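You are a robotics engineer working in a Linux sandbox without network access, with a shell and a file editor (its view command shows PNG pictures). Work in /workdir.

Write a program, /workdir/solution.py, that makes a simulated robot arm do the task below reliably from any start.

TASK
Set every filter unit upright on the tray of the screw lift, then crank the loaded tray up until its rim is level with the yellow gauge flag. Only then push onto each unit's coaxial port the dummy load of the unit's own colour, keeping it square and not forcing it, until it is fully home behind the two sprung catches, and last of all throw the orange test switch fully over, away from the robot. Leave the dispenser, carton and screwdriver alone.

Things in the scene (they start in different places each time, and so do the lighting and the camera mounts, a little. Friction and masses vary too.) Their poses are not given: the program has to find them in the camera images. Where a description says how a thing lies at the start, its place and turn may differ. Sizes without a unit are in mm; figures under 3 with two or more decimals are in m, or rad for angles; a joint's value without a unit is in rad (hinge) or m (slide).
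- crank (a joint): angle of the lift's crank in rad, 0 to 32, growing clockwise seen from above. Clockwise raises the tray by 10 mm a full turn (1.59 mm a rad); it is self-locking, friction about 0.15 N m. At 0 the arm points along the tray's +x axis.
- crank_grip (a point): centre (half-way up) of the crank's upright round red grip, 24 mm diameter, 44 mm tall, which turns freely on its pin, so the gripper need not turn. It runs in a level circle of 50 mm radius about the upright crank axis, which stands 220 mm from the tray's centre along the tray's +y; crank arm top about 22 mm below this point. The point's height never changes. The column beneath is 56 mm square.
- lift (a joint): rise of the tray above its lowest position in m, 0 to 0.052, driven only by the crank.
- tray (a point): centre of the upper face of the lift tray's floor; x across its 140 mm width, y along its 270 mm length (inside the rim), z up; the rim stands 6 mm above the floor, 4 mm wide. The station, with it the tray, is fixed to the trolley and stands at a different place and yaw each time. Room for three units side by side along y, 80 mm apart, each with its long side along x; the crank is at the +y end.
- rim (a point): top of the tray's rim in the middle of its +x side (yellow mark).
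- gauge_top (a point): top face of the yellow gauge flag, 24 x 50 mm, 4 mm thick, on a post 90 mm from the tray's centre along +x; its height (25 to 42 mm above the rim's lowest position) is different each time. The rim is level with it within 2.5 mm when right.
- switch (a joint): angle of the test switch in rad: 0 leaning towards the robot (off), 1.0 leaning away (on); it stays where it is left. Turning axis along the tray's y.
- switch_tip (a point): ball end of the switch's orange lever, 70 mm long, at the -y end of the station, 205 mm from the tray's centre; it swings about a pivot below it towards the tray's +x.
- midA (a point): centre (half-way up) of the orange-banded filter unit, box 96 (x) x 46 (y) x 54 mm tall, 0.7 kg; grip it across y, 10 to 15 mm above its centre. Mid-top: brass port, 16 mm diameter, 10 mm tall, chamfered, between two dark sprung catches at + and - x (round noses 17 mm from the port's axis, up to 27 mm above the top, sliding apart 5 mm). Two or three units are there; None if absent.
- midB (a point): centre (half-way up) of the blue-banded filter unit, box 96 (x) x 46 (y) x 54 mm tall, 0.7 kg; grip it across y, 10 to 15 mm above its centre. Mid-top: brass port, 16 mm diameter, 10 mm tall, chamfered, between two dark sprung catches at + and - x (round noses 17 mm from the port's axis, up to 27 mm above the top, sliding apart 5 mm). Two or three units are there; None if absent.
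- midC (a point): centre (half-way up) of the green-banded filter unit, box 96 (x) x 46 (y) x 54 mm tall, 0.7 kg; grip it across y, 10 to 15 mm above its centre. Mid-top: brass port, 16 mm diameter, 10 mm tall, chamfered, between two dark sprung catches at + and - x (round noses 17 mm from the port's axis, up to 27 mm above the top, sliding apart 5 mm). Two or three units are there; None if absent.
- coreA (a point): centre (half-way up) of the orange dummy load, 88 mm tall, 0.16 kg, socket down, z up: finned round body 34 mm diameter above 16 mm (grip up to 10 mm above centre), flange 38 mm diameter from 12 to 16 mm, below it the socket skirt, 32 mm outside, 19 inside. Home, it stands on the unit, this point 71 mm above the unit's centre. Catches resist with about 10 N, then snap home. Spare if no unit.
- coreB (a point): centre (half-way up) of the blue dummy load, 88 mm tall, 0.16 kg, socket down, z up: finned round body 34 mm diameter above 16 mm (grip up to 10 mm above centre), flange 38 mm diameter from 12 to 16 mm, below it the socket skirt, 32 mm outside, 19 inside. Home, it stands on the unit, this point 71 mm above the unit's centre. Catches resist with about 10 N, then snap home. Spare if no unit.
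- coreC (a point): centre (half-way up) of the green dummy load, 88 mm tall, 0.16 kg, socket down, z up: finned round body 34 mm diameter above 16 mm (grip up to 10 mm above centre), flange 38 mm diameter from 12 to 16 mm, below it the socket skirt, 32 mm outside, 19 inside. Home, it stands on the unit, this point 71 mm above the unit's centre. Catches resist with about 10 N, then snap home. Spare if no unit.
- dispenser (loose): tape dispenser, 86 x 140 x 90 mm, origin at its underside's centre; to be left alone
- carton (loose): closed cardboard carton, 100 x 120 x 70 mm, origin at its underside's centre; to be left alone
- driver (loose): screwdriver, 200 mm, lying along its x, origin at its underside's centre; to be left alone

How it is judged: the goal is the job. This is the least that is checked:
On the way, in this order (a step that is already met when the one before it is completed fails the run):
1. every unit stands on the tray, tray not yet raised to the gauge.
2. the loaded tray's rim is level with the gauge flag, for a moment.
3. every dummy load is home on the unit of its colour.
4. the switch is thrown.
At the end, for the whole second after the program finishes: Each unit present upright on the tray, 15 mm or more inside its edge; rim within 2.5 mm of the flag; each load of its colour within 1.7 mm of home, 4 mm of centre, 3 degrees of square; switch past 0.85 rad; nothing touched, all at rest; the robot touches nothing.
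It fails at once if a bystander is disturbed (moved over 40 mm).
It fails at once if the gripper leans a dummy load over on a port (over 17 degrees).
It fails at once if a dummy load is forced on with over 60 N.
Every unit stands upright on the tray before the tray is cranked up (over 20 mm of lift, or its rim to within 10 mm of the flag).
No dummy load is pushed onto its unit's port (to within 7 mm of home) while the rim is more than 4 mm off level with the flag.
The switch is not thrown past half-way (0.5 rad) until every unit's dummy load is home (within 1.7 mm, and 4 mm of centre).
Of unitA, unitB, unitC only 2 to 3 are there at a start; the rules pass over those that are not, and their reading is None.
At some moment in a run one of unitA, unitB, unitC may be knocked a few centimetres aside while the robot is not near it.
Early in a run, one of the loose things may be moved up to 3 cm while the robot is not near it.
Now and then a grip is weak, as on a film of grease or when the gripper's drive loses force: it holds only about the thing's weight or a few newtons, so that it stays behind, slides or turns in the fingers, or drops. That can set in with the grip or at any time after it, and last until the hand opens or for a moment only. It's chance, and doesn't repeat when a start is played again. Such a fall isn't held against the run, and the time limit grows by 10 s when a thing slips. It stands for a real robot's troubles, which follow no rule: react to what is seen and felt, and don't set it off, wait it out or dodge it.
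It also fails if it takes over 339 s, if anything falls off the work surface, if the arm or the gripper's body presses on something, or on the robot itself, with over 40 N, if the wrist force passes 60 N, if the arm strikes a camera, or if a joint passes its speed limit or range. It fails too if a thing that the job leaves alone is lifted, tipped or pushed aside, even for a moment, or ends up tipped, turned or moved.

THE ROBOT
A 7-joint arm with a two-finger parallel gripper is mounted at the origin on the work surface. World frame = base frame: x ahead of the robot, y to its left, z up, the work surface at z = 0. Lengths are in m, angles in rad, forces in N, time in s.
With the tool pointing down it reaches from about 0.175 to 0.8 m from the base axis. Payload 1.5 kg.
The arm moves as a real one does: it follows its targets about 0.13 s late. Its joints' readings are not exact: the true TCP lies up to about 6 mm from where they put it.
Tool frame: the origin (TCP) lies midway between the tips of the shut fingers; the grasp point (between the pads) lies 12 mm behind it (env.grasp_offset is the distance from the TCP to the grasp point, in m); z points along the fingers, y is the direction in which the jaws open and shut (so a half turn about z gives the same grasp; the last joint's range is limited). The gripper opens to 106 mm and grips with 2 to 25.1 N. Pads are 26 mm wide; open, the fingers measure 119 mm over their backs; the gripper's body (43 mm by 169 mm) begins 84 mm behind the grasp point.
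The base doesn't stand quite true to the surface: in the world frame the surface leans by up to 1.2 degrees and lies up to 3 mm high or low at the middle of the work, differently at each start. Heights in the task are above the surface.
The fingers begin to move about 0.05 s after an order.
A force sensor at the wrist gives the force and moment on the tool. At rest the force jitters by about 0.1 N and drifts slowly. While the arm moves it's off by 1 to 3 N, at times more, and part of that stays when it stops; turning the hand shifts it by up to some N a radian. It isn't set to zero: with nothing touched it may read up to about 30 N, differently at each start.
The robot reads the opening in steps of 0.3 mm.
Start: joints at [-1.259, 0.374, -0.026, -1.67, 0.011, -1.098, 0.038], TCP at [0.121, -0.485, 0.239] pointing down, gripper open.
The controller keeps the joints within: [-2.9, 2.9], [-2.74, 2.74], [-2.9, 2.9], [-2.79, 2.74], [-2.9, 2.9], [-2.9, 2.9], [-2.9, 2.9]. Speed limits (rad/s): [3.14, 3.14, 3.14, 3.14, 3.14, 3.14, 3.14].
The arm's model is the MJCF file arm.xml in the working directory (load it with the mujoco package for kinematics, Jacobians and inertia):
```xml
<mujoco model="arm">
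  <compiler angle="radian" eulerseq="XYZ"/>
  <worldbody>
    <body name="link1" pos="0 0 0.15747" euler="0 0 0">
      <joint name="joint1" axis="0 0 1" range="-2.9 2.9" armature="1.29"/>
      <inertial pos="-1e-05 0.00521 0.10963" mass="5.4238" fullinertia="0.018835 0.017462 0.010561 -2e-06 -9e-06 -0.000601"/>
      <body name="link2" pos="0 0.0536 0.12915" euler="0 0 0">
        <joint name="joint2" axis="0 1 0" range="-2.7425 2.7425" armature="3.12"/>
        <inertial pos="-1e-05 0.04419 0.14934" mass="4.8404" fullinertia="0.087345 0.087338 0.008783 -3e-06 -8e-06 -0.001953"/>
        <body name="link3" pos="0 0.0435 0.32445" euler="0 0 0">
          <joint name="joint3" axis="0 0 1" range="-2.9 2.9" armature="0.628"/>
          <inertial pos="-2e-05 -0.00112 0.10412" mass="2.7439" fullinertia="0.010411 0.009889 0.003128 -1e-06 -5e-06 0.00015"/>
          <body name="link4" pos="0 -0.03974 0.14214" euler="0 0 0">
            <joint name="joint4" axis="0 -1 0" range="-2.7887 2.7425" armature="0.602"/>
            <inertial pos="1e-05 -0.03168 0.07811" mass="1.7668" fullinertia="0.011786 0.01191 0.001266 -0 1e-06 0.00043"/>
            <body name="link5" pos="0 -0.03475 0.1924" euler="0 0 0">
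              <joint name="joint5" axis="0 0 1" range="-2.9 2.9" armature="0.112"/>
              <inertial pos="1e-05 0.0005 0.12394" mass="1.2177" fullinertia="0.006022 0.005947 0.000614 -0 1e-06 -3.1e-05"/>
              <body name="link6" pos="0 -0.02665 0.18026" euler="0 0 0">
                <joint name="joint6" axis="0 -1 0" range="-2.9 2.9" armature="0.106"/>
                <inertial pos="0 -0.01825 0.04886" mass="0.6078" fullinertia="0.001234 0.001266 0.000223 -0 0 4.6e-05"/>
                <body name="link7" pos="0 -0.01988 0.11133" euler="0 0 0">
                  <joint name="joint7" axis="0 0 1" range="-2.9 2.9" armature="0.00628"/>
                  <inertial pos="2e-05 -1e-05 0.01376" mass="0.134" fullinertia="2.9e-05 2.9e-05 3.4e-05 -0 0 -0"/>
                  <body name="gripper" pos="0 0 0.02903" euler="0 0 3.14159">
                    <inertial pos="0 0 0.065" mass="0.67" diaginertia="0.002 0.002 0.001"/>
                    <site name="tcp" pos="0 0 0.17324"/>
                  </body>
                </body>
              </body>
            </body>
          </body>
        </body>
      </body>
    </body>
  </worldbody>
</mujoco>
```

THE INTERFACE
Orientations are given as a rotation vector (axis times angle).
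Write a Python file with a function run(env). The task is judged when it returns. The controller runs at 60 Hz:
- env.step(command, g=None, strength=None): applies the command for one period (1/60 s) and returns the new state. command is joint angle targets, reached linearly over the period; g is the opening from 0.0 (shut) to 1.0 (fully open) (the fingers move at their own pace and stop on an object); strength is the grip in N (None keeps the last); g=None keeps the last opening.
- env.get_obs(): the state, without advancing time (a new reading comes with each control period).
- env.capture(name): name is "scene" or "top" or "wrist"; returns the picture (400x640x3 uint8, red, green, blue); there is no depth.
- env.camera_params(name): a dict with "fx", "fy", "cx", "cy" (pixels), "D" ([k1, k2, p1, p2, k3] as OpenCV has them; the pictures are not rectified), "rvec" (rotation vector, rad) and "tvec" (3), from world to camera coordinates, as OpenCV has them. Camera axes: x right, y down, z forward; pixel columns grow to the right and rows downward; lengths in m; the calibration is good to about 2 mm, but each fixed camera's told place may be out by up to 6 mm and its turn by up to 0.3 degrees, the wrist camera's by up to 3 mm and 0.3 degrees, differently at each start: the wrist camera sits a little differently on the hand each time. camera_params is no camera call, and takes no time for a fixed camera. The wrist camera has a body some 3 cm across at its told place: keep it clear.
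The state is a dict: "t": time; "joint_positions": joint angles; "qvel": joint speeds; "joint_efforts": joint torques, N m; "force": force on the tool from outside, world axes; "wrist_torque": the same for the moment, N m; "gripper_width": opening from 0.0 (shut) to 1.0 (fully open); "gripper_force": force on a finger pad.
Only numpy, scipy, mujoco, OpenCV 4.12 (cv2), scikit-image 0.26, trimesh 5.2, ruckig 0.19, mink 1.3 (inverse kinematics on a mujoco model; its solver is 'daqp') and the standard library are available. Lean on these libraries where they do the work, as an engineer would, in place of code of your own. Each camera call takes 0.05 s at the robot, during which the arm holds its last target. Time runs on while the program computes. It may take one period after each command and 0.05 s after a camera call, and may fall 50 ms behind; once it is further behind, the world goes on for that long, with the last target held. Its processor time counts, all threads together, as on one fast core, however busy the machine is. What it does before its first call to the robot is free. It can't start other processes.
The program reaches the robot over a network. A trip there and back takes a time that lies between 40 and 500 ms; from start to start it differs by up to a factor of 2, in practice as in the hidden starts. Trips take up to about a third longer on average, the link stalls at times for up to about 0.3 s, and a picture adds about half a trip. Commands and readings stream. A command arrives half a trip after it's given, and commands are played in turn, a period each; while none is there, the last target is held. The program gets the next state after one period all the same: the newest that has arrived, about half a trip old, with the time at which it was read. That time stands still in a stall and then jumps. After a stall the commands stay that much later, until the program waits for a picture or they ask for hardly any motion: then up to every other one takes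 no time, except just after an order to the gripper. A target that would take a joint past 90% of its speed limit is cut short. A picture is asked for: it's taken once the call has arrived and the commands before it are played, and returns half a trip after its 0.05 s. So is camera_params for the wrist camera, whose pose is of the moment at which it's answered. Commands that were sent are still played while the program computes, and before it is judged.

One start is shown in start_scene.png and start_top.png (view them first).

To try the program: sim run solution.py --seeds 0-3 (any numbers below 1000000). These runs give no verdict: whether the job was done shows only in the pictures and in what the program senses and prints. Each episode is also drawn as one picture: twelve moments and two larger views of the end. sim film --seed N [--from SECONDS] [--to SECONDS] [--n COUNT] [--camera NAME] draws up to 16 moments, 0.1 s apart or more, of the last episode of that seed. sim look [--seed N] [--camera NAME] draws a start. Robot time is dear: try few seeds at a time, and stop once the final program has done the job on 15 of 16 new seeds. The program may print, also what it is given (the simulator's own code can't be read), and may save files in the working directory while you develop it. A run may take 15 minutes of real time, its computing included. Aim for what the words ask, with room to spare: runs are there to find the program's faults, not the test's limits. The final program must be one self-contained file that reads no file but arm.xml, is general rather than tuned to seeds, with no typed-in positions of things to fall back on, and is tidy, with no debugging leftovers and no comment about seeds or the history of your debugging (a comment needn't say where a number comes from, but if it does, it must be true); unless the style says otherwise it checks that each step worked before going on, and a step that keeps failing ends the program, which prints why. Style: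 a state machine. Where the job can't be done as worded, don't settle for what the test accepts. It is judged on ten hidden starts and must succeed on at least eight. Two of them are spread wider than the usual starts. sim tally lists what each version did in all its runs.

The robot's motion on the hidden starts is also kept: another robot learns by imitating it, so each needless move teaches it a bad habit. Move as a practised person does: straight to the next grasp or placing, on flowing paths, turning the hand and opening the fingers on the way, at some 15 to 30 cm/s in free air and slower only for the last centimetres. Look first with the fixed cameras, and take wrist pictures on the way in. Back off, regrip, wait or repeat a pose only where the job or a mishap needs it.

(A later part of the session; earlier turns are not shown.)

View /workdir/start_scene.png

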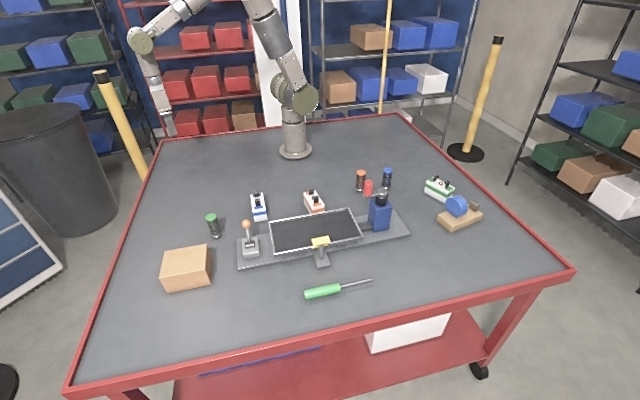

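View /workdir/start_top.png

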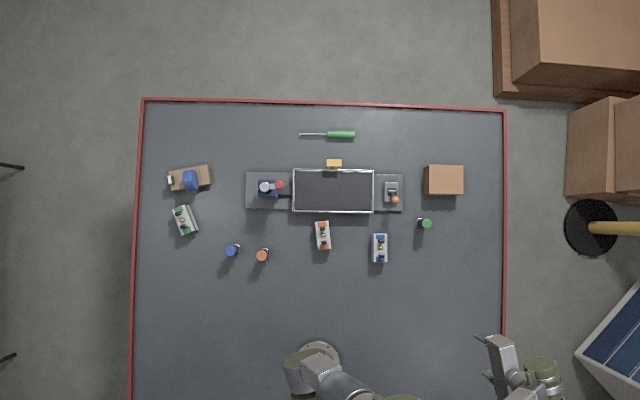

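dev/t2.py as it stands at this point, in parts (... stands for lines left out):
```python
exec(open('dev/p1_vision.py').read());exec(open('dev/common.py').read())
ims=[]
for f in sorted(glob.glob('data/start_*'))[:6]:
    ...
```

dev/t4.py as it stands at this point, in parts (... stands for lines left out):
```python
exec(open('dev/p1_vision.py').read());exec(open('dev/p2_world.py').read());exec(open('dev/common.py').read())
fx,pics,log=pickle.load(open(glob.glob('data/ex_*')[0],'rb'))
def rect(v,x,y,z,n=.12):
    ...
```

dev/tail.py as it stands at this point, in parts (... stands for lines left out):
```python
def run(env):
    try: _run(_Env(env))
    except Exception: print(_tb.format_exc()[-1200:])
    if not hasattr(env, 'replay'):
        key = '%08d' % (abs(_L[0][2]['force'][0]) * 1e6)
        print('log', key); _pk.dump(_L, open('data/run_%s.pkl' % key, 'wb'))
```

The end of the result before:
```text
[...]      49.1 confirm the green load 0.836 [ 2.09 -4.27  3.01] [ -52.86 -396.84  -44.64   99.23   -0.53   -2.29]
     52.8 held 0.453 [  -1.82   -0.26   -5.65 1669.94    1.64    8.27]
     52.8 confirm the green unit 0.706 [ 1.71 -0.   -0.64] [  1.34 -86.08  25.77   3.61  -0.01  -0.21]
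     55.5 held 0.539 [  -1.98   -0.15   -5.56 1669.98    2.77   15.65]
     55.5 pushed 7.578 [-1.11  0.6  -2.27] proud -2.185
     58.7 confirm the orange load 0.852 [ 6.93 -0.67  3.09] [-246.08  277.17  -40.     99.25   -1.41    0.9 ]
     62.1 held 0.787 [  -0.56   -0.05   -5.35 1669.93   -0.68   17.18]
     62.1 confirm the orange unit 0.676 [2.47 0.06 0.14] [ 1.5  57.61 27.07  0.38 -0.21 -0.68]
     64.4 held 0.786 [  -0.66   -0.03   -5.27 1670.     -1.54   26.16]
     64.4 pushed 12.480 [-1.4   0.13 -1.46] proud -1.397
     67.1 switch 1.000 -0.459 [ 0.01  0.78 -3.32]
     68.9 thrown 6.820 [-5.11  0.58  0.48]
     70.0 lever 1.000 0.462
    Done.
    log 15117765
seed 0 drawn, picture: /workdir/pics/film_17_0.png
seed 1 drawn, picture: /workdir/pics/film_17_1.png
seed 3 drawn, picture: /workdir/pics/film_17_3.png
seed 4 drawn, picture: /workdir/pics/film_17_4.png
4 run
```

```bash
cd /workdir; python dev/tr.py 06684124 40.4 41.6 4 44 45.1 4 51 52.1 3; python dev/replay.py 15117765 39 56 >/dev/null; sim film --seed 1 --from 40 --to 50.9 --n 8 --camera wrist; ls data | grep run
```

View /workdir/pics/r.png

View /workdir/pics/film_17_1.png

```text
--
40.40 [643.1  86.3 209.4] [643.1  85.8 222.6] [0. 0. 0.] [0. 0. 0.] g 0 w 33.5 gf 25.0
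40.47 [643.1  86.3 206. ] [644.2  86.7 219.4] [ 1.1  0.7 -0.1] [ 4.2 -3.3  0.6] g 0 w 33.5 gf 25.0
40.53 [643.1  86.4 204.3] [643.7  86.8 214.7] [1.  0.  0.2] [ 3.7 -1.3  1. ] g 0 w 33.5 gf 25.0
40.60 [643.1  86.4 202.7] [643.3  86.3 209.9] [ 0.3  0.3 -0.9] [ 1.1 -1.6  1.1] g 0 w 33.5 gf 25.0
40.67 [642.9  86.4 201. ] [643.   86.4 206.5] [ 0.4 -0.3 -0.8] [2.  0.1 1. ] g 0 w 33.5 gf 25.0
40.73 [642.4  86.3 199.4] [643.1  86.7 204.5] [ 0.1 -0.1 -0.1] [ 3.  -0.2  0.7] g 0 w 33.5 gf 25.0
40.80 [642.   86.3 197.7] [643.4  86.3 203.1] [ 0.2 -0.2 -0.3] [ 2.7 -0.9  0.7] g 0 w 33.5 gf 25.0
40.87 [641.5  86.3 196.1] [643.3  86.1 201.7] [-0.5  0.6  3.1] [2.7 3.6 0.4] g 0 w 33.5 gf 25.0
40.93 [641.4  86.3 194.4] [643.3  86.2 201.6] [-1.1  0.4  5.7] [ 4.5 15.7  0.4] g 0 w 33.5 gf 25.0
41.00 [641.4  86.3 192.8] [643.5  86.  201.2] [-1.9  0.6  9.6] [11.7 23.1  2.9] g 0 w 33.5 gf 25.0
41.07 [641.4  86.3 191.2] [643.9  86.  201. ] [-1.9  0.3 13.1] [ 9.2 24.8  0.9] g 0 w 33.5 gf 25.0
41.13 [641.4  86.3 189.5] [644.4  85.9 200.8] [-2.6  0.7 15.8] [10.3 27.6  1.3] g 0 w 33.5 gf 25.0
41.20 [641.4  86.4 187.9] [645.1  85.8 200.5] [-2.8  0.7 18.8] [ 9.7 33.   2.1] g 0 w 33.5 gf 25.0
41.27 [641.4  86.4 186.2] [645.7  85.7 200.3] [-3.   0.5 21.8] [ 9.9 37.2  1.1] g 0 w 33.5 gf 25.0
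41.33 [641.4  86.4 184.9] [646.4  85.7 200.1] [-3.8  0.7 25. ] [10.3 41.8  2.4] g 0 w 33.5 gf 25.0
41.40 [641.4  86.4 184.7] [647.1  85.6 199.9] [-4.2  0.4 27.7] [10.8 46.6  0.8] g 0 w 33.5 gf 25.0
41.47 [641.4  86.2 199.9] [647.8  85.5 199.7] [-4.3  0.7 30.2] [13.6 51.9  2.7] g 0 w 33.5 gf 25.0
41.53 [641.4  86.2 199.9] [647.7  85.5 199.6] [-4.3  0.5 30. ] [13.3 44.7  3.1] g 0 w 33.5 gf 25.0
--
44.00 [643.  87. 203.] [643.3  86.6 210.3] [0. 0. 0.] [0. 0. 0.] g 0 w 33.5 gf 25.0
44.07 [642.8  87.  201.4] [642.9  86.9 206.8] [ 0.3  0.3 -0.4] [ 2.9  0.7 -0.5] g 0 w 33.5 gf 25.0
44.13 [642.4  87.  199.7] [643.1  87.  204.9] [0.3 0.9 0. ] [ 5.1  0.4 -0.8] g 0 w 33.5 gf 25.0
44.20 [641.9  86.9 198.1] [643.3  86.7 203.5] [0.6 0.8 0.4] [ 2.  -0.2  0.1] g 0 w 33.5 gf 25.0
44.27 [641.4  86.9 196.4] [643.   86.7 201.8] [0.3 0.8 1.2] [ 2.7 -0.6 -0.1] g 0 w 33.5 gf 25.0
44.33 [641.3  86.9 194.8] [643.   86.7 201.4] [-1.1  0.7  4.3] [ 5.3 12.9 -0.5] g 0 w 33.5 gf 25.0
44.40 [641.3  86.9 193.1] [643.1  86.6 201. ] [-1.7  1.1  9.1] [ 9.  24.6 -0.2] g 0 w 33.5 gf 25.0
44.47 [641.3  86.9 191.5] [643.4  86.6 200.8] [-1.9  1.1 11.9] [ 6.3 26.9 -0.1] g 0 w 33.5 gf 25.0
44.53 [641.3  87.  189.9] [644.   86.5 200.5] [-1.9  1.3 15.2] [ 9.1 29.   0.1] g 0 w 33.5 gf 25.0
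44.60 [641.3  87.  188.2] [644.6  86.4 200.3] [-2.6  0.9 18.2] [ 8.9 33.4  0.2] g 0 w 33.5 gf 25.0
44.67 [641.3  87.  186.6] [645.3  86.3 200.1] [-3.   1.2 21.5] [10.7 38.7  0.6] g 0 w 33.5 gf 25.0
44.73 [641.3  87.  185.2] [646.   86.2 199.9] [-3.9  1.3 23.8] [12.3 43.3  0.4] g 0 w 33.5 gf 25.0
44.80 [641.3  87.  185. ] [646.7  86.1 199.7] [-4.4  1.4 27.3] [12.3 48.   0.1] g 0 w 33.5 gf 25.0
44.87 [641.3  86.8 199.6] [647.4  86.  199.5] [-4.7  1.4 29.9] [13.6 51.8  0.9] g 0 w 33.5 gf 25.0
44.93 [641.3  86.8 199.6] [647.6  86.  199.4] [-5.2  1.9 31.7] [15.7 62.5  2.5] g 0 w 33.5 gf 25.0
--
51.01 [642.3  86.7 199.4] [643.3  86.8 207.4] [0. 0. 0.] [0. 0. 0.] g 0 w 33.5 gf 25.0
51.06 [641.9  86.7 198.2] [643.7  86.5 206.9] [-0.3 -0.6 -0.1] [-0.   2.9 -0.7] g 0 w 33.5 gf 25.0
51.11 [641.6  86.7 197. ] [643.4  86.5 205.6] [-0.7 -0.7 -0.7] [-1.9  2.7  0.3] g 0 w 33.5 gf 25.0
51.16 [641.3  86.7 195.7] [643.3  86.8 204.1] [-0.2 -0.  -0.7] [1.  1.8 0.1] g 0 w 33.5 gf 25.0
51.21 [641.3  86.7 194.5] [643.1  86.8 202.6] [ 0.  -0.4 -0.2] [ 1.6  0.6 -0.6] g 0 w 33.5 gf 25.0
51.26 [641.3  86.7 193.3] [642.8  86.6 201.5] [-0.7  0.2  2.5] [8.4 4.3 1.2] g 0 w 33.5 gf 25.0
51.31 [641.3  86.7 192.1] [642.9  86.6 201.3] [-1.2  0.1  3.9] [ 9.6 15.4 -0.2] g 0 w 33.5 gf 25.0
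51.36 [641.3  86.7 190.8] [642.9  86.6 201.1] [-1.7  0.2  7. ] [ 5.2 24.7  0.1] g 0 w 33.5 gf 25.0
51.41 [641.3  86.7 189.6] [643.1  86.6 200.8] [-2.1  0.5  9.2] [ 7.9 25.4  0.8] g 0 w 33.5 gf 25.0
51.46 [641.3  86.7 188.4] [643.4  86.5 200.7] [-2.4  0.6 11.5] [10.5 27.5  1.5] g 0 w 33.5 gf 25.0
51.51 [641.3  86.8 187.1] [643.8  86.4 200.5] [-2.5  0.6 13.9] [11.8 29.8  1.3] g 0 w 33.5 gf 25.0
51.56 [641.3  86.8 185.9] [644.3  86.4 200.3] [-2.9  0.8 16.1] [11.5 32.3  1.6] g 0 w 33.5 gf 25.0
51.61 [641.3  86.8 185.2] [644.8  86.3 200.2] [-3.1  0.7 18.7] [13.4 36.   1.4] g 0 w 33.5 gf 25.0
51.66 [641.3  86.8 185.1] [645.3  86.2 200. ] [-3.8  0.6 20.4] [13.3 38.4  1.8] g 0 w 33.5 gf 25.0
51.71 [641.3  86.8 185.1] [645.9  86.2 199.9] [-4.   0.7 23.1] [13.5 44.2  2.6] g 0 w 33.5 gf 25.0
51.76 [641.3  86.8 185.1] [646.4  86.1 199.7] [-4.8  0.7 25.3] [15.  46.6  4.1] g 0 w 33.5 gf 25.0
51.81 [641.3  86.8 185.1] [646.9  86.  199.5] [-4.1  0.4 25.2] [12.5 51.7  2. ] g 0 w 33.5 gf 25.0
51.86 [641.3  86.8 185.1] [642.9  86.5 194. ] [-5.3 -0.7  3.2] [12.  63.6  0.9] g 0 w 33.5 gf 25.0
51.91 [641.3  86.8 185.1] [641.8  86.5 186.6] [-1.9 -0.9 12.4] [-2.5 54.8  0. ] g 0 w 33.5 gf 25.0
51.96 [641.3  86.8 186.6] [641.8  86.2 187.1] [-1.2 -0.2 -1.1] [26.8 -5.5 -1.5] g 0 w 33.5 gf 25.0
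52.01 [641.3  86.8 186.6] [642.1  86.6 186.8] [-1.3 -0.4  8.9] [ 2.1 41.5  0.2] g 0 w 33.5 gf 25.0
52.06 [641.3  86.8 186.6] [642.   86.5 186.9] [-1.   0.4  3.9] [12.2 11.4  0.9] g 0 w 33.5 gf 25.0
picture: /workdir/pics/part_1_1.png
run_00498635.pkl
run_01966361.pkl
run_06095766.pkl
run_06684124.pkl
run_15117765.pkl
```

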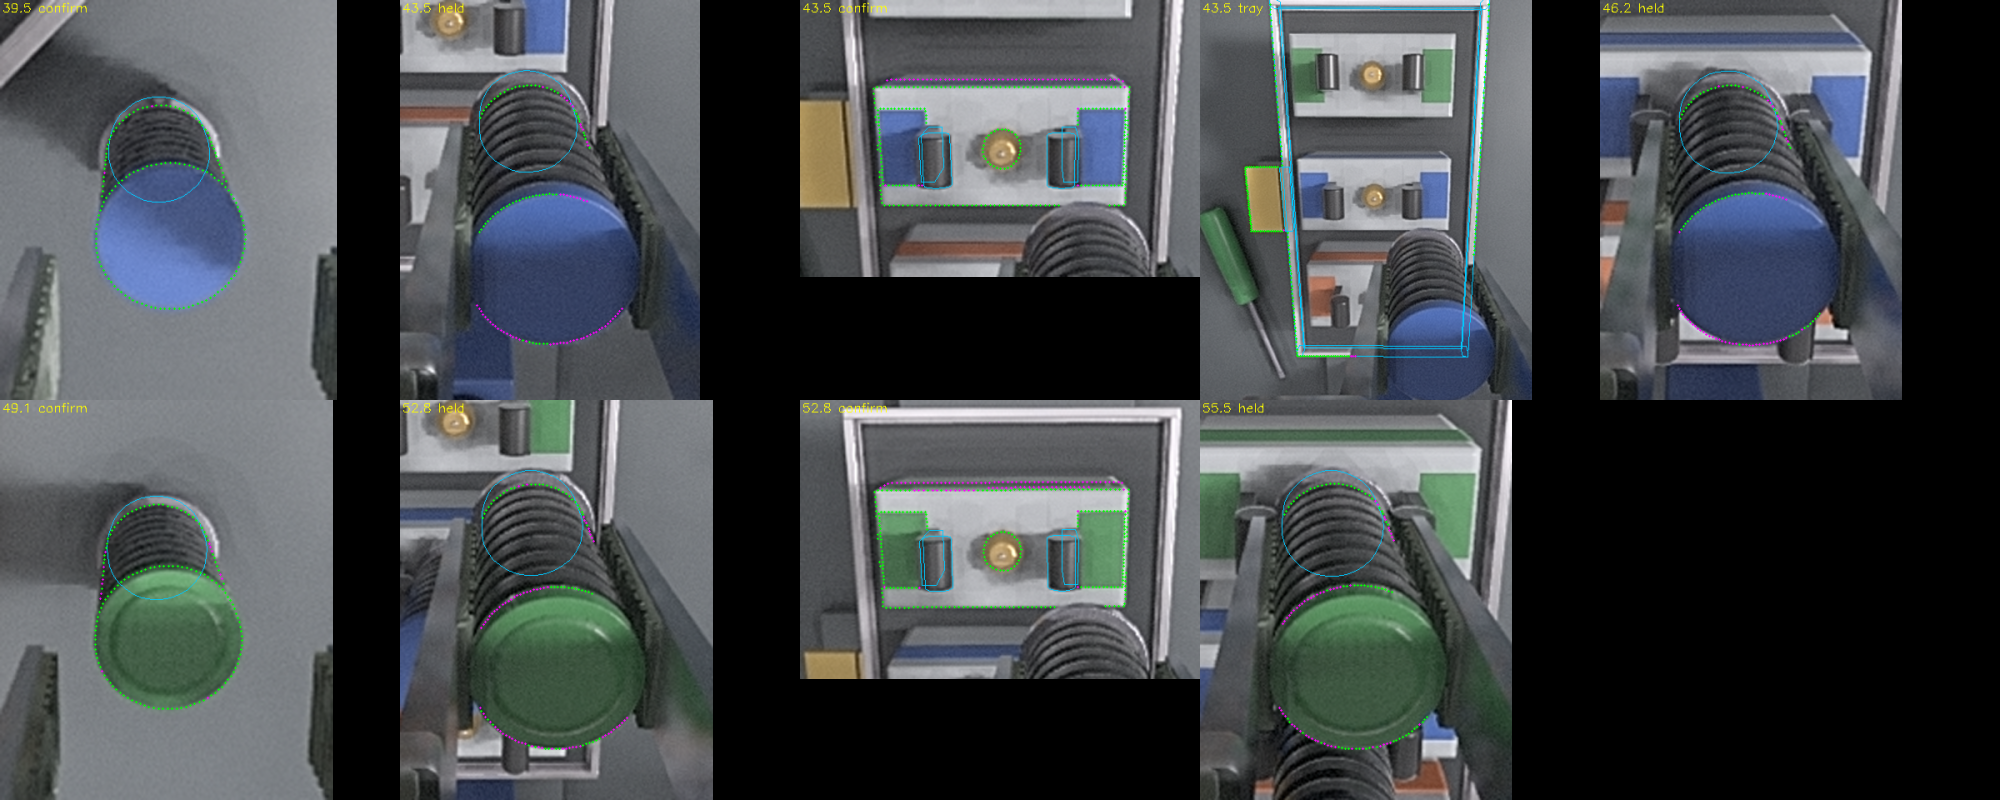

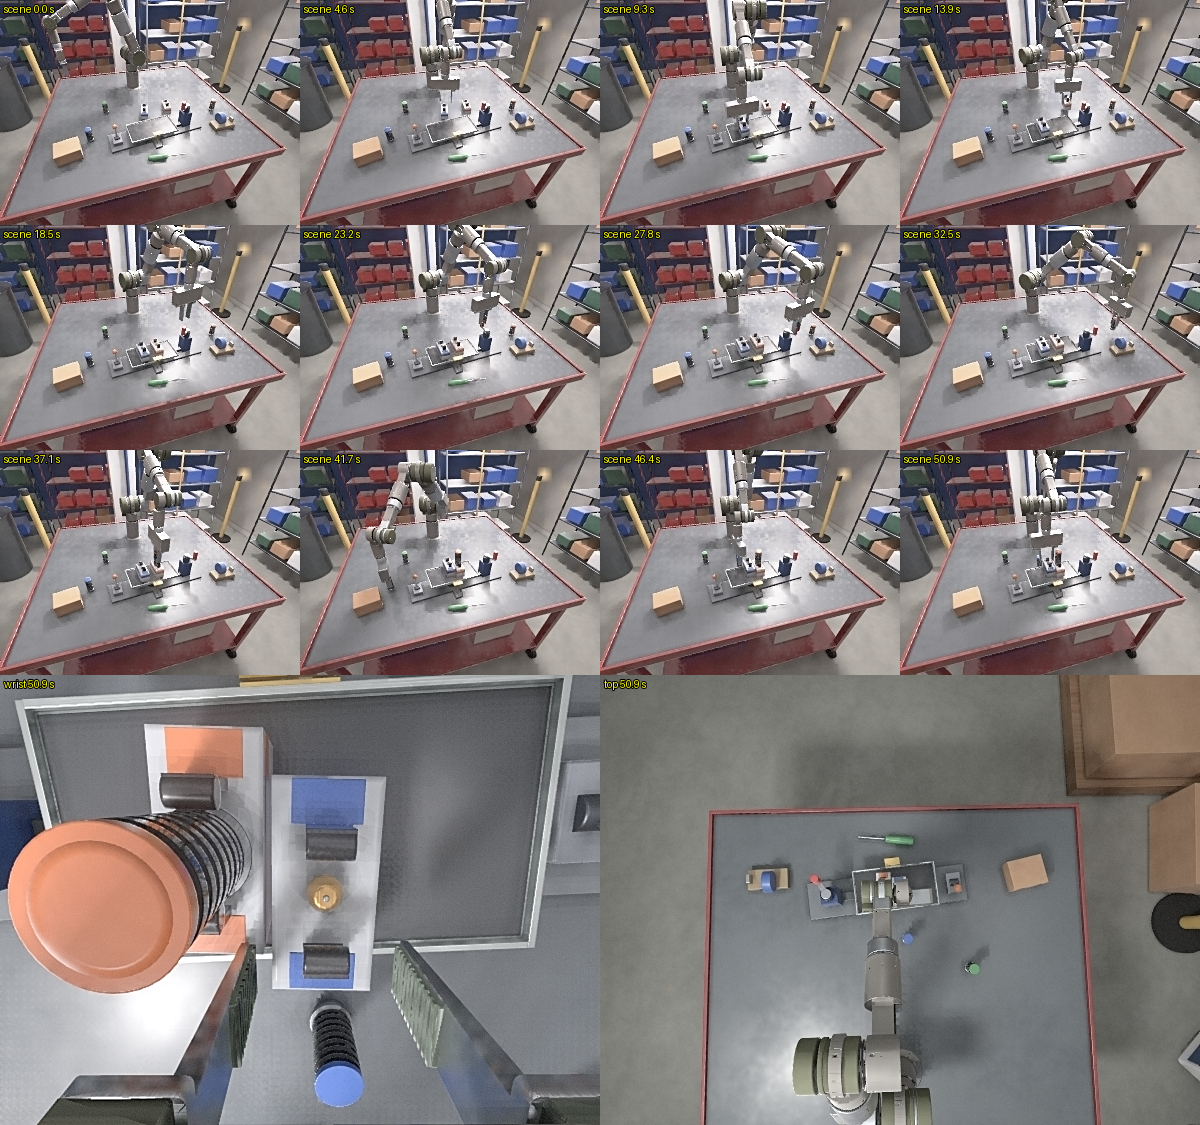

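```bash
cd /workdir; cat > dev/ed.py <<'E'
def sub(f,*pairs):
    f='dev/'+f;s=open(f).read()
    for a,b in pairs:
        assert a in s,a; s=s.replace(a,b)
    open(f,'w').write(s)
def rep(f,a,b,new):
    f='dev/'+f;s=open(f).read();i=s.index(a);j=s.index(b,i+1)
    open(f,'w').write(s[:i]+new+s[j:])
E
python - <<'E'
exec(open('dev/ed.py').read())
sub('p1_vision.py',("THROW = 0.5                     # the lever's lean from upright at either stop","LEAN_OFF, LEAN_ON = -0.55, 0.45  # the lever's lean from upright at its stops"),
("        inside, outside = (layers[tuple(np.rint(pixel + k * normal).astype(int).T[::-1])] for k in (-1, 1.6))","        deep, inside, outside = (layers[tuple(np.rint(pixel + k * normal).astype(int).T[::-1])]\n                                 for k in (-3, -1, 1.6))"),
("        keep = (inside <= layer) & (outside < layer) & np.array(sharp)[outside] & (strength > 15)","        visible = np.where(coloured, deep == layer, inside <= layer) & (outside < layer)\n        keep = visible & np.array(sharp)[outside] & (strength > 15)"))
sub('p2_world.py',("pitch=-THROW","pitch=LEAN_OFF"),
('''            return block(self.pose, 0, 0, self.half[2], self.half[0])
''','''            return block(self.pose, 0, 0, self.half[2], self.half[0])
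        if self.upright:
            return block(self.pose, *self.half + (0, 0, CATCH_HEIGHT * (self.kind == "unit")))
'''))
sub('p1_vision.py',("HOME_HEIGHT =","CATCH_HEIGHT = 27 * MM\nHOME_HEIGHT ="))
sub('p3_arm.py',("back = width / 2 / MM + 6.5","back = (width / 2 + FINGER) / MM"),("(-back, 6.5 - back, back - 6.5, back)","(-back, -width / 2 / MM, width / 2 / MM, back)"),("FULL_OPENING = 106 * MM","FULL_OPENING, FINGER = 106 * MM, 6.5 * MM     # the widest opening, and a finger's thickness"))
J='p4_job.py'
rep(J,"    def well_placed","    def slidable",'''    def well_placed(self, unit):
        """Whether a unit stands well inside the tray, and out of the way of those still to come."""
        complete = all(self.station.over_tray(u.position) and u is not self.held for u in self.units.values())
        in_slot = abs(self.station.local(unit.pose)[1, 3] - self.slots[unit.colour]) < 8 * MM
        return self.slidable(unit) and self.station.edge_margin(unit) > EDGE_MARGIN and (complete or in_slot)

''')
sub(J,("    def obstacles(self, without","""    @property
    def held(self):
        return None if self.in_hand is None else self.thing

    def obstacles(self, without"""),
("""        held = None if self.in_hand is None else (self.thing, self.in_hand)
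        return hull_points(width, self.arm.mount[:3, 3], held)""","""        return hull_points(width, self.arm.mount[:3, 3], self.held and (self.held, self.in_hand))"""),
("""        arm, holding = self.arm, self.in_hand is not None
        points = self.hull(arm.width if holding else arm.opening)
        path = route(arm.pose, goal, points, self.obstacles(self.thing if holding else None), steep=holding)
""","""        arm = self.arm
        points = self.hull(arm.width if self.held else arm.opening)
        path = route(arm.pose, goal, points, self.obstacles(self.held), steep=bool(self.held))
"""),
("""        held = None if self.in_hand is None else self.thing
        free = clearances(poses, self.hull(opening), self.obstacles(held))""","""        free = clearances(poses, self.hull(opening), self.obstacles(self.held))"""))
rep(J,"            ways = [(frame(yaw=yaw, pitch=pitch), -pitch) for yaw in (0, np.pi) for","    # ---- looking",'''            ways = [(frame(yaw=yaw, pitch=pitch), -pitch) for yaw in (0, np.pi) for pitch in (0, -0.18, -0.35)]
            ways += [(frame(yaw=yaw), 2.0) for yaw in (-np.pi / 2, np.pi / 2)]
        bearing = np.arctan2(thing.position[1], thing.position[0])
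        others, options = self.obstacles(thing)[3:], []
        for (way, effort), play in product(ways, (FINGER_PLAY, 4 * MM)):
            pose = hand_pose(centre @ way, bearing)
            jaws = np.abs(thing.pose[:3, :3].T @ (centre @ way)[:3, 1])
            width = 34 * MM if thing.kind == "load" else 2 * thing.half[np.argmax(jaws)]
            opening = min(width + 2 * play, FULL_OPENING)
            effort += 0.2 * abs(pose[3] - onward) + 0.1 * abs(pose[3] - self.arm.pose[3]) + 0.5 * (play < FINGER_PLAY)
            options.append((effort + 100 * out_of_reach(pose), pose, width, opening))
        best = (np.inf, None)
        for effort, pose, width, opening in sorted(options, key=lambda option: option[0]):
            if effort < best[0]:
                room = clearances(pose, self.hull(opening), others).min()
                best = min(best, (effort + crowding(room), Grasp(pose, width, opening, room)), key=lambda b: b[0])
        return best[1]

    def plan_nudge(self, unit):
        """A push with the fingers' edges that takes a unit back inside the tray.

        Returns the hand's poses at its start and end, the opening, and the room for the hand.
        """
        station = self.station
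        local = station.local(unit.pose)
        corners = moved(local, box(-48, 48, -23, 23, 0, 0))
        axis = int(np.argmin(TRAY_HALF - np.abs(corners[:, :2]).max(axis=0)))
        side, opening = np.sign(local[axis, 3]), (0.022, 0.06)[axis]
        first, last = local[:3, 3].copy(), local[:3, 3].copy()
        first[2] = last[2] = 18 * MM
        first[axis] = side * (np.max(side * corners[:, axis]) + 8 * MM)
        last[axis] = side * (UNIT_HALF[0], TRAY_HALF[1] - 25 * MM)[axis]
        inward = axis * np.pi / 2 + np.pi * (side > 0)
        options = []
        for edge, lean in product((1, -1), (0.1, 0.25, 0.4)):
            fingers = frame(yaw=inward + np.pi * (edge < 0), pitch=-edge * lean) @ frame(-edge * 12 * MM, 0, 12 * MM)
            start, end = (hand_pose(station.tray @ frame(*point) @ fingers, 0) for point in (first, last))
            room = min(clearances(start, self.hull(opening), self.obstacles(unit)[3:]).min(),
                       clearances(end, self.hull(opening), self.obstacles(unit, self.loads[unit.colour])[3:]).min())
            effort = lean + 0.1 * abs(start[3] - self.arm.pose[3]) + 100 * out_of_reach(start)
            options.append((effort + crowding(room), start, end, opening, -1 if effort > 100 else room))
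        return min(options, key=lambda option: option[0])[1:]

''')
sub(J,("def obstacles(self, without=None):","def obstacles(self, *without):"),("if t is not without]","if t not in without]"),
("def fall_direction(",'''def crowding(room):
    """The price of working with little room around the hand."""
    return 40 * max(15 * MM - room, 0) + 400 * max(4 * MM - room, 0)


def fall_direction('''))
rep(J,"    def tray_undisturbed","    def find_near",'''    def tray_undisturbed(self):
        """Check with the oblique camera that the units are where they were; follow and mark those that are not."""
        scene, units = self.arm.look("scene"), self.units.values()
        offset = scene.match(self.station.tray_bodies(np.zeros(7)) + [u.body() for u in units], 0.018, 0)[1]
        for unit in units:
            score, shift = scene.match([unit.body(nudged(unit.pose, [*offset, 0, 0, 0]))], 0.065, 0, brightness=0.25)
            note('scene', unit, score, shift * 1e3, offset * 1e3)
            sighting = unit.position + shift
            reported = np.linalg.norm(sighting - self.sightings.get(unit.colour, np.inf)) < 7 * MM
            if (score < 0.25 or np.linalg.norm(shift) > 9 * MM) and not reported:
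                note('strayed', unit, score, shift * 1e3)
                self.sightings[unit.colour] = sighting
                self.move_unit(unit, nudged(unit.pose, [*shift * (score > 0.4), 0, 0, 0]))
                unit.done = False
        return all(unit.done for unit in units)

    def measure_units(self, view):
        """Measure the units on the tray in a wrist picture, and note which are well placed. Returns those seen."""
        units = [u for u in self.units.values() if u is not self.held and self.station.over_tray(u.position)]
        cover, seen = view.cover, []
        for unit in units:
            view.cover = cover + [load.body() for c, load in self.loads.items() if load.done and c != unit.colour]
            if self.find_near(view, unit, 0.065):
                seen.append(unit)
        for unit in seen:
            unit.done = self.well_placed(unit)
        view.cover = [u.body() for u in units] + cover
        return seen

''')
sub(J,("        if support < 0.65:\n            guesses","        if support < 0.5:\n            firm = support\n            guesses"),("if other[0] > support + 0.05:","if other[0] > max(support, firm + 0.2):"),
("        if support > 0.45:\n            self.in_hand","        if support > 0.35:\n            self.in_hand"),("        return support > 0.45\n","        return support > 0.35\n"))
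rep(J,"        self.thing = min(waiting","    def cleared",'''        self.thing = min(waiting, key=lambda t: np.linalg.norm(t.position - self.arm.pose[:3])
                         + (self.plan_grasp(t).clearance < 4 * MM) - 2 * self.station.over_tray(t.position))
        return self.inspect_unit if self.thing.kind == "unit" and self.slidable(self.thing) else self.approach

    def approach(self):
        """Go to just above the thing and measure it."""
        thing = self.thing
        self.attempt(f"pick up {thing}")
        grasp = self.plan_grasp(thing)
        over = raised(grasp.pose, 0.075 if thing.upright else 0.1)
        if not thing.upright:
            over[4:] = 0
        self.travel(self.cleared(over, grasp.opening), grasp.opening)
        if not self.find_near(self.arm.look("wrist"), thing, 0.06):
            return self.search
        return self.choose if thing.kind == "unit" and self.slidable(thing) else self.grip

    def grip(self):
        """Come down over the thing and close the fingers on it."""
        thing, arm = self.thing, self.arm
        grasp = self.plan_grasp(thing)
        note('grasp', grasp.pose, grasp.clearance)
        if grasp.clearance < 0:
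            raise Failure(f"there is no room to grip {thing}")
        arm.opening = grasp.opening
        others = self.obstacles() if thing.upright else self.obstacles(thing)
        if not self.reach_down(grasp.pose, others[3:], careful=grasp.clearance < 10 * MM or not thing.upright):
            return self.approach
        fitting = thing.kind == "load" and thing.upright
        self.held_width = arm.close(GRIP_FORCE, meanwhile=self.tray_undisturbed if fitting else None)
        note('width', self.held_width * 1e3, arm.state["gripper_force"])
        if abs(self.held_width - grasp.width) > 5 * MM:
            arm.release((grasp.opening - self.held_width) / 2)
            return self.approach
        self.in_hand = np.linalg.inv(arm.hand) @ thing.pose
        self.in_hand[1, 3] = 0
        if not thing.upright:
            return self.stand_up
        return self.offer_load if fitting else self.set_unit

    def reach_down(self, goal, obstacles, careful):
        """Bring the empty hand down to a pose, slowly at the end if careful. Returns False if it bumps."""
        arm, rest = self.arm, self.arm.force
        last = raised(np.zeros(6), -0.04 * careful)
        path = route(arm.pose, goal - last, self.hull(arm.opening), obstacles)
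        if careful:
            path = blend(arm.pose, [path - arm.pose, stroke(last, 0.05)], [10])
        if arm.play(path, lambda: np.linalg.norm(arm.force - rest) > 10):
            arm.hold(4)
            return True
        arm.play(blend(arm.pose, [stroke(raised(np.zeros(6), 0.05))], []))
        return False

''')
sub(J,("self.pick","self.approach"),
("""        turn = np.pi * (self.in_hand[0, 0] < 0)
""","""        turn = np.pi * (np.cos(yaw_of(self.in_hand) - 0.5) < 0)
"""),
("""        others = [o for o in self.obstacles(unit)[3:] if not np.allclose(o[:2], unit.position[:2], atol=0.01)]
        room = clearances(poses, self.hull(self.held_width + 6 * MM), others).min(axis=1)""","""        room = clearances(poses, self.hull(self.held_width + 6 * MM), self.obstacles(unit)[3:]).min(axis=1)"""),
("""        others = [u for u in self.units.values() if u.done]
        view.cover[:0] = [u.body() for u in others]
""","""        self.measure_units(view)
"""),
("""            self.tray_blocked()
""","""            for other in self.units.values():
                other.done = False
"""),
("""        unit.done = self.well_placed(unit)
        note('placed'""","""        self.slots[unit.colour] = station.local(unit.pose)[1, 3]
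        unit.done = self.well_placed(unit)
        note('placed'"""))
rep(J,"    def tray_blocked","    def stand_up",'''    def inspect_unit(self):
        """Look at a unit on the tray that seems to have been knocked, and decide how to put it right."""
        arm, station, unit = self.arm, self.station, self.thing
        self.attempt(f"bring {unit} well inside the tray")
        yaw = self.load_yaw if arm.pose[3] < self.load_yaw + np.pi / 4 else yaw_of(station.tray)
        over = hand_pose(frame(*unit.position, yaw) @ frame(-0.02, 0, 0.1), yaw)
        self.travel(self.cleared(over, FULL_OPENING), 0.08)
        if unit not in self.measure_units(arm.look("wrist")):
            return self.search
        if unit.done:
            return self.choose
        lowered = station.gap > 15 * MM and station.lift < 15 * MM
        return self.grip if lowered and self.plan_grasp(unit).clearance > 3 * MM else self.nudge_unit

    def nudge_unit(self):
        """Push a unit back inside the tray with the fingertips, without lifting it."""
        arm, unit = self.arm, self.thing
        start, end, opening, room = self.plan_nudge(unit)
        note('nudge', start, end, room * 1e3)
        if room < 2 * MM:
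            print(f"There is no room to push {unit} back; it stays near the tray's edge.")
            unit.done = True
            return self.choose
        arm.opening = opening
        if self.reach_down(start, self.obstacles()[3:], careful=True):
            push = end - start
            direction = push[:3] / np.linalg.norm(push[:3])
            felt = arm.press(blend(start, [stroke(push + np.r_[1.5 * MM * direction, 0, 0, 0], 0.04)], []), direction, BUMP, 0)
            note('nudged', felt)
            shift = direction * max((arm.pose - start)[:3] @ direction - 8 * MM, 0)
            self.move_unit(unit, nudged(unit.pose, [*shift, 0, 0, 0]))
            arm.play(blend(arm.pose, [stroke(np.r_[-8 * MM * direction, 0, 0, 0])], []))
        return self.inspect_unit

''')
sub(J,("return self.search if self.in_hand is not None else","return self.search if self.held else"),
("self.seat() + np.r_[station.tray[:3, :3] @ (-0.025, 0.022, 0.052), 0, 0, 0]","self.seat() + np.r_[station.tray[:3, :3] @ (-0.06, 0, 0.055), 0, 0, 0]"))
rep(J,"        seated = [t.body()","        view = arm.look(\"wrist\")\n        if self.lost_hold():\n            return self.search\n        before",'''        if unit not in self.measure_units(view) or not self.slidable(unit):
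            unit.done = False
            return self.put_aside
        if not any(t.done for t in self.loads.values()):
            station.measure_tray(view)
            if abs(station.gap) > LEVEL_TOLERANCE:
                return self.put_aside
        return self.push_load

    def push_load(self):
        """Lower the load between the catches, push it home, and check its height there."""
        arm, load = self.arm, self.thing
        unit = self.units[load.colour]
        self.attempt(f"push {load} home")
        goal, up = self.seat(), np.r_[unit.pose[:3, 2], 0, 0, 0]
        twist = np.array([0, 0, 0, TWIST, 0, 0])
        height = min((arm.pose - goal) @ up, 0.038)
        slow = min(height, 0.017)
        above = goal + height * up - twist / 2
        across = route(arm.pose, above, self.hull(arm.width), self.obstacles(load, unit)) - arm.pose
        # A slight twist keeps the flange sliding on the catches, so that it does not lock on them.
        strokes = [across, stroke((slow - height) * up, 0.07), stroke(twist - (slow + 4 * MM) * up, 0.06)]
        path = blend(arm.pose, strokes, [12, 8])
        # Pushed back by the catches, the arm flexes outwards; the path leans inwards by as much.
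        loaded = np.interp((path - goal) @ up, [7 * MM, 14 * MM], [1, 0])
        path[:, :2] -= ARM_FLEX * loaded[:, None] * goal[:2] / np.linalg.norm(goal[:2])
        felt = arm.press(path, -up[:3], 9.0, 5.5 * MM, bump=30.0)
''')
sub(J,("TRIES = 5\n","TWIST = 0.3\nTRIES = 5\n"),
("""            load.done = True
            self.move_unit(unit, unit.pose)
            return self.choose
""","""            load.done = True
            unit.parts = unit.parts + [part._replace(corners=part.corners + (0, 0, HOME_HEIGHT)) for part in load.parts]
            self.move_unit(unit, unit.pose)
            self.thing = unit
            return self.choose if unit.done else self.nudge_unit
"""),
("- BALL_RADIUS - 4.5 * MM","- BALL_RADIUS - FINGER"),("np.linspace(-THROW, THROW, 11)","np.linspace(LEAN_OFF, LEAN_ON, 11)"),("behind(-THROW)","behind(LEAN_OFF)"),
("-THROW - 0.15, THROW - 0.06","LEAN_OFF - 0.12, LEAN_ON - 0.06"),("behind(THROW + 0.12)","behind(LEAN_ON + 0.15)"),("behind(THROW)","behind(LEAN_ON)"),("> THROW - 0.08","> LEAN_ON - 0.08"))
sub('p3_arm.py',("def close(self, strength):","def close(self, strength, meanwhile=None):"),("        start, widths = self.width, []\n","        start, widths = self.width, []\n        self.hold(1)\n        if meanwhile:\n            meanwhile()\n"))
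sub('tail.py',("""    if not hasattr(env, 'replay'):
        key = '%08d' % (abs(_L[0][2]['force'][0]) * 1e6)
        print('log', key); _pk.dump(_L, open('data/run_%s.pkl' % key, 'wb'))""","""    finally:
      if not hasattr(env, 'replay'):
        key = '%08d' % (abs(_L[0][2]['force'][0]) * 1e6)
        print('log', key); _pk.dump(_L, open('data/run_%s.pkl' % key, 'wb'))
        G = [(r['t'], r['gripper_force'], r['gripper_width'] * 106) for n, a, r in _L if n == 'step' and a[1] == 0]
        W = [b for a, b in zip(G, G[1:]) if a[1] > 20 and b[1] <= 20 and b[0] - a[0] < .5]
        if W: print('weak', np.array(W))"""))
E
sh dev/build.sh; sim run dev/try.py --seeds 0,1,3 | grep -v -E ' (grasp|width|placed|scene|lowered|pads) '
```

```text
seed 0: ran (79.79 s, 1.8 s of it while the program computed)
  peaks (forces smoothed over 0.04 s; joint_speed as a share of its limit): {'wrist_N': 13.1, 'joint_speed': 0.5}
  printed:
      3.5 confirm the green unit 0.852 [-6.01 -8.66 -1.28] [-123.02 -465.48  -23.35    3.8     9.3    10.63]
      8.0 held 0.716 [ -0.24  -0.04 -13.36   4.06   0.45   1.81]
      8.0 tray 0.932 [ 632.71   30.61   53.74 -112.82    0.29    9.46] 30.927 [1.65 2.52 0.73 0.51]
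     11.5 confirm the orange unit 0.903 [-0.55 -6.23  4.29] [-210.75  116.78  -23.62  155.37    0.5     0.93]
     14.7 held 0.884 [  1.48  -0.05 -14.06   0.91  -4.07   2.81]
     14.7 confirm the green unit 0.757 [2.12 0.54 0.69] [  2.58 -84.41  26.28  -5.83  -0.58   3.06]
     14.7 tray 0.994 [ 633.64   30.93   53.8  -112.83   -0.42   11.12] 31.964 [0.94 1.47 0.64 0.43]
     18.2 confirm the blue unit 0.980 [-0.87 -5.29  5.53] [-146.84  221.34  -23.68 2880.19   -1.32   -0.4 ]
     21.9 held 0.781 [   -3.36    -0.18   -12.28 -3139.61  -181.79    -0.12]
     21.9 confirm the orange unit 0.808 [ 0.95 -0.08 -0.02] [  1.54 -14.64  26.07  -4.6   -0.3    1.43]
     21.9 confirm the green unit 0.863 [-0.49 -0.67 -0.47] [  1.29 -85.52  25.9   -2.58  -0.93   1.24]
     21.9 tray 0.987 [ 633.29   30.25   52.93 -113.88    2.45   14.06] 31.864 [1.62 1.82 0.69 0.44]
     25.3 crank 0.955 0.025 [ 0.53  1.74 -1.61]
     32.9 cranked True 31.593
     35.9 confirm the blue load 0.872 [-1.71 -4.85  6.93] [-99.85 387.19 -39.32 113.92  -2.3   -0.73]
     39.7 held 0.841 [   0.14   -0.38   -5.06 1684.76    1.37    3.42]
     39.7 confirm the orange unit 0.950 [1.43 0.94 0.91] [  3.06 -12.73  27.88   0.03  -1.44  -0.1 ]
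     39.7 confirm the blue unit 0.951 [2.31 0.47 1.14] [    2.56    59.23    27.81 -3139.12     0.07     2.39]
     39.7 tray 1.000 [ 635.22   30.27   85.63 -113.02    1.77   12.32] 0.645 [2.35 2.85 1.5  0.41]
     42.5 held 0.724 [   0.18   -0.29   -4.99 1684.8     1.85    5.44]
     42.5 pushed 7.699 [-1.68 -0.22 -1.76] proud -1.685
     44.8 confirm the orange load 0.941 [-1.6  -3.86  1.94] [-150.4   -59.59  -39.22  113.05   -1.99   -2.11]
     48.3 held 0.897 [  -0.93   -0.37   -5.11 1683.96    1.25    4.7 ]
     48.3 confirm the orange unit 0.929 [-0.25 -0.17  0.82] [  1.   -13.66  27.62   1.94  -0.24  -2.54]
     48.3 confirm the blue unit 0.682 [-1.37 -1.66  4.17] [  -0.38   56.74   31.04 3137.44   -1.99    5.29]
     48.3 confirm the green unit 0.934 [1.56 1.35 0.89] [  1.09 -83.93  26.69  -1.53  -1.08  -0.05]
     51.1 held 0.865 [  -0.9    -0.2    -4.88 1683.81    2.69    9.16]
     51.1 pushed 5.700 [-1.67 -0.78 -2.49] proud -2.250
     54.2 confirm the green load 0.926 [-3.45 -6.76 -2.46] [ -18.51 -473.51  -38.29  113.02    0.03   -3.3 ]
     55.1 strayed the orange unit 0.790 [-18.73   1.6   -0.  ]
     55.1 strayed the blue unit 0.691 [ 9.49  0.15 -0.  ]
     58.1 held 0.891 [  -1.81   -0.45   -6.29 1684.04    5.48   -0.34]
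     58.1 confirm the green unit 0.836 [-1.37 -0.22 -0.43] [ -0.24 -84.3   26.26   1.34  -0.09  -1.8 ]
     61.0 held 0.867 [  -1.65   -0.44   -5.7  1684.18    4.5     3.45]
     61.0 pushed 7.627 [-1.18 -0.32 -2.11] proud -1.512
     63.1 confirm the orange unit 0.827 [-4.54  1.36 -1.89] [-22.46 -13.36  25.69  -9.51  -7.93  -1.19]
     63.1 confirm the blue unit 0.658 [-8.73  1.99 -5.94] [   0.15   58.89   25.08 3138.8     4.67    0.1 ]
     63.1 confirm the green unit 0.916 [ 1.29 -0.01 -0.44] [  1.04 -84.17  25.83  -0.63 -10.76  10.93]
     63.1 nudge [ 0.54  0.03  0.11 -0.11 -0.1   0.01] [ 0.57  0.02  0.11 -0.11 -0.1   0.01] 18.12707
     66.9 confirm the orange unit 0.824 [-1.68 -0.43  0.47] [-24.08 -13.98  26.17 -10.05  -4.52   3.95]
     66.9 confirm the blue unit 0.683 [-1.38 -1.37  1.04] [   -1.07    57.38    26.14 -3125.56     2.84    -6.68]
     66.9 confirm the green unit 0.772 [-1.59 -0.39  0.87] [ -0.5  -84.72  26.7    0.1   -3.1    9.73]
     66.9 nudge [ 0.54  0.03  0.11 -0.11 -0.1   0.01] [ 0.57  0.02  0.11 -0.11 -0.1   0.01] 17.651514
     70.3 nudged 6.603
     72.9 confirm the orange unit 0.906 [ 0.05  0.7  -0.37] [  1.11 -13.28  25.8   -1.33  -2.74   5.36]
     72.9 confirm the blue unit 0.680 [-0.27  0.16 -0.5 ] [   -1.36    57.5     25.63 -3124.98     4.72    -2.91]
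     72.9 confirm the green unit 0.806 [-0.27  0.   -0.58] [ -0.77 -84.76  26.11   2.47  -3.02  11.21]
     75.1 switch 1.000 -0.553 [-0.02  0.24  0.66]
     77.1 thrown 6.572 [-0.87 -0.27 -2.1 ]
     78.2 lever 1.000 0.443
    Done.
    log 06684124
seed 1: ran (54.43 s, 1.42 s of it while the program computed)
  peaks (forces smoothed over 0.04 s; joint_speed as a share of its limit): {'wrist_N': 12.02, 'joint_speed': 0.55}
  printed:
      4.7 confirm the blue unit 0.922 [  6.98 -13.05   2.35] [-178.43    5.87  -17.21 2818.93  -16.03   -1.22]
      7.9 held 0.922 [   -1.33     0.07   -13.17 -3139.17    -3.67     0.86]
      7.9 tray 0.983 [631.09  -2.81  47.05 111.87  11.85  -3.27] 38.643 [0.91 1.36 0.59 0.33]
     12.0 confirm the orange unit 0.956 [  7.23 -11.49   1.39] [-180.61  185.18  -20.2  -207.78    1.83    0.59]
     15.4 held 0.873 [ -0.5    0.03 -12.13   2.08   2.87   1.47]
     15.4 confirm the blue unit 0.783 [2.19 0.32 1.57] [    2.73   -55.14    27.38 -3141.19    -1.44     1.12]
     15.4 tray 0.963 [631.29  -2.53  47.17 110.91  14.75  -1.41] 37.406 [0.94 1.27 0.62 0.37]
     18.9 crank 0.601 0.035 [ 0.66  1.56 -3.23]
     27.9 cranked True 38.006
     30.7 confirm the orange load 0.953 [ 8.85 -8.27 -1.5 ] [ -65.35  490.51  -43.01 -110.9    -1.37    0.99]
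     34.9 held 0.921 [  -0.41   -0.35   -4.51 1459.64    4.32    4.17]
     34.9 confirm the orange unit 0.874 [1.37 0.47 0.72] [ 1.84 29.58 26.63 -0.96 -0.67 -1.23]
     34.9 confirm the blue unit 0.934 [-0.25  0.41 -1.12] [   2.3   -54.9    26.24 3141.14    0.9    -0.06]
     34.9 tray 1.000 [632.06  -1.64  84.27 109.89  15.07  -0.97] 0.533 [2.16 2.86 1.3  0.39]
     37.8 held 0.770 [  -0.3    -0.26   -4.27 1459.71    7.82    8.45]
     37.8 pushed 7.702 [-1.25  0.03 -2.21] proud -1.978
     40.6 confirm the blue load 0.966 [  4.81 -15.98  -0.09] [ -75.67 -345.25  -41.85 -109.93   -0.54   -2.88]
     41.5 strayed the blue unit 0.499 [-24.11  35.93   0.  ]
     44.3 held 0.913 [  -1.62   -0.15   -6.04 1461.04    5.42    5.93]
     44.3 confirm the orange unit 0.596 [-2.59  8.45 -1.79] [ -0.14  37.53  25.76 -74.97  -3.91   3.51]
     44.3 confirm the orange unit 0.595 [-2.35  8.86 -1.81] [  0.14  37.91  25.74 -75.51  -6.88  12.62]
     44.3 confirm the orange unit 0.593 [-2.58  8.63 -1.9 ] [ -0.11  37.71  25.65 -72.58  -3.7    6.16]
     44.3 confirm the orange unit 0.458 [-2.28  4.41 -1.43] [ -0.28  33.48  26.11  12.42  -5.02 -26.59]
     44.3 confirm the blue unit 0.959 [-4.27  5.35  0.37] [ -21.66  -11.48   27.28 3070.98   -0.16   -0.51]
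     47.2 held 0.889 [  -1.67   -0.27   -6.01 1461.29   11.75    9.4 ]
     47.2 pushed 8.787 [-0.56 -0.35 -1.34] proud -1.322
     47.5 nudge [ 0.54 -0.02  0.11  0.11 -0.08 -0.  ] [ 0.57 -0.02  0.11  0.11 -0.08 -0.  ] 0.6239414
    There is no room to push the blue unit back; it stays near the tray's edge.
     49.6 switch 1.000 -0.473 [-0.04 -0.37  0.65]
     51.7 thrown 6.351 [-0.13 -0.48 -2.08]
     52.8 lever 1.000 0.452
    Done.
    log 01966361
seed 3: ran (90.37 s, 11.26 s of it while the program computed)
  peaks (forces smoothed over 0.04 s; joint_speed as a share of its limit): {'wrist_N': 25.99, 'joint_speed': 0.52}
  printed:
      4.3 confirm the green unit 0.873 [ 1.03 -3.56 -5.3 ] [-155.09 -112.76  -25.47   66.62  -10.79    6.4 ]
      7.4 held 0.860 [ -0.02  -0.17 -12.43   3.63  -7.39  -0.64]
      7.4 tray 0.985 [609.77 -39.89  47.37  19.6  -18.03  -4.3 ] 31.557 [1.97 2.44 0.77 0.53]
     11.2 confirm the blue unit 0.900 [ 3.4   0.65 -3.95] [-185.64  230.77  -19.98  454.97   -0.35    0.38]
     14.7 held 0.787 [ -0.29  -0.18 -12.55   0.55   1.53   1.1 ]
     14.7 confirm the green unit 0.873 [ 1.54 -0.48  0.34] [  1.73 -86.56  25.77  -4.21  -1.22   1.09]
     14.7 tray 0.997 [609.56 -39.94  47.09  18.65 -18.51   0.15] 32.188 [1.   1.46 0.64 0.41]
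     18.9 confirm the orange unit 0.903 [ 4.83  2.51 -0.83] [-102.24  425.84  -19.1   131.37    0.45    0.44]
     23.6 held 0.885 [ -0.9   -0.16 -12.65   1.2   -4.44   1.52]
     23.6 confirm the blue unit 0.845 [ 0.79 -0.1  -0.46] [  1.28 -14.    25.85  -0.96  -0.9   -1.11]
     23.6 confirm the green unit 0.798 [-0.01  0.52 -0.65] [  2.02 -85.87  25.78  -1.26  -1.85   0.05]
     23.6 tray 0.987 [609.43 -39.73  46.05  19.53 -17.12   2.4 ] 32.043 [2.01 2.04 0.73 0.7 ]
     27.0 crank 0.745 -0.052 [ 0.95  1.08 -0.15]
     34.9 cranked True 32.036
     37.7 confirm the green load 0.879 [ 4.55  4.46 -5.29] [-153.82  345.22  -37.49  -19.52   -1.8     0.15]
     38.6 strayed the blue unit 0.558 [-3.69 25.78  0.  ]
     38.6 strayed the green unit 0.602 [-15.11  35.99   0.  ]
     41.7 held 0.811 [  -0.59   -0.42   -4.1  1550.59   -0.47   13.92]
     41.7 confirm the green unit 0.921 [ 0.7  -0.33  1.39] [ -11.64  -50.08   28.54 -128.94   -0.49   -1.85]
     41.7 tray 0.954 [609.57 -39.48  79.81  19.08 -17.8    3.96] -0.212 [2.37 2.92 1.09 0.43]
     44.8 held 0.829 [  -0.55   -0.62   -3.94 1550.77    1.11   23.05]
     44.8 pushed 5.758 [-1.64  0.25 -2.97] proud -2.788
     45.1 nudge [ 0.53 -0.09  0.11  0.02 -0.12  0.  ] [ 0.55 -0.09  0.11  0.02 -0.12  0.  ] 16.725794
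     49.2 confirm the orange unit 0.565 [-1.03  1.19  0.06] [ -0.91  58.84  25.98 -41.39   0.03  -0.91]
     49.2 confirm the orange unit 0.583 [-1.05 -0.12  0.52] [ -0.94  57.53  26.44 -41.83   2.52 -72.05]
     49.2 confirm the orange unit 0.564 [-1.04  1.24  0.03] [  -0.92   58.9    25.94 3100.19   -0.41   -0.49]
     49.2 confirm the orange unit 0.578 [-1.03 -0.14  0.56] [  -0.92   57.52   26.48 3099.13   -1.34   71.82]
     49.2 confirm the blue unit 0.868 [-0.63  0.87  1.6 ] [ -3.1   12.3   26.7  -40.98   0.37   0.11]
    Looking for the green unit.
     50.8 anywhere the green unit 0.638 [ 0.59 -0.09  0.11 -0.12 -0.02 -3.14]
     50.8 confirm the green unit 0.190 [-3.39  0.48  0.12] [  -15.69   -49.82    27.01  -133.36     0.02 -3141.44]
     50.8 confirm the green unit 0.176 [-3.33  0.47  0.12] [  -15.63   -49.83    27.01  -136.86    -0.07 -3141.23]
     53.9 anywhere the green unit 0.586 [ 0.6  -0.09  0.11 -0.12 -0.02 -3.14]
    Looking for the green unit.
     59.1 anywhere the green unit 0.479 [ 0.59 -0.09  0.11 -0.12 -0.02 -3.14]
     62.3 anywhere the green unit 0.587 [ 0.6  -0.09  0.11 -0.12 -0.02 -3.14]
    Looking for the green unit.
     67.5 anywhere the green unit 0.490 [ 0.59 -0.09  0.11 -0.12 -0.02 -3.14]
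     70.8 anywhere the green unit 0.583 [ 0.6  -0.09  0.11 -0.12 -0.02 -3.14]
    Looking for the green unit.
     76.0 anywhere the green unit 0.471 [ 0.59 -0.09  0.11 -0.12 -0.02 -3.14]
     79.2 anywhere the green unit 0.582 [ 0.6  -0.09  0.11 -0.12 -0.02 -3.14]
    Looking for the green unit.
     84.5 anywhere the green unit 0.491 [ 0.59 -0.09  0.11 -0.12 -0.02 -3.14]
     87.8 anywhere the green unit 0.583 [ 0.6  -0.09  0.11 -0.12 -0.02 -3.14]
    Stopped: could not pick up the green unit in 5 tries.
    log 06095766
seed 0 drawn, picture: /workdir/pics/film_20_0.png
seed 1 drawn, picture: /workdir/pics/film_20_1.png
seed 3 drawn, picture: /workdir/pics/film_20_3.png
3 run
```

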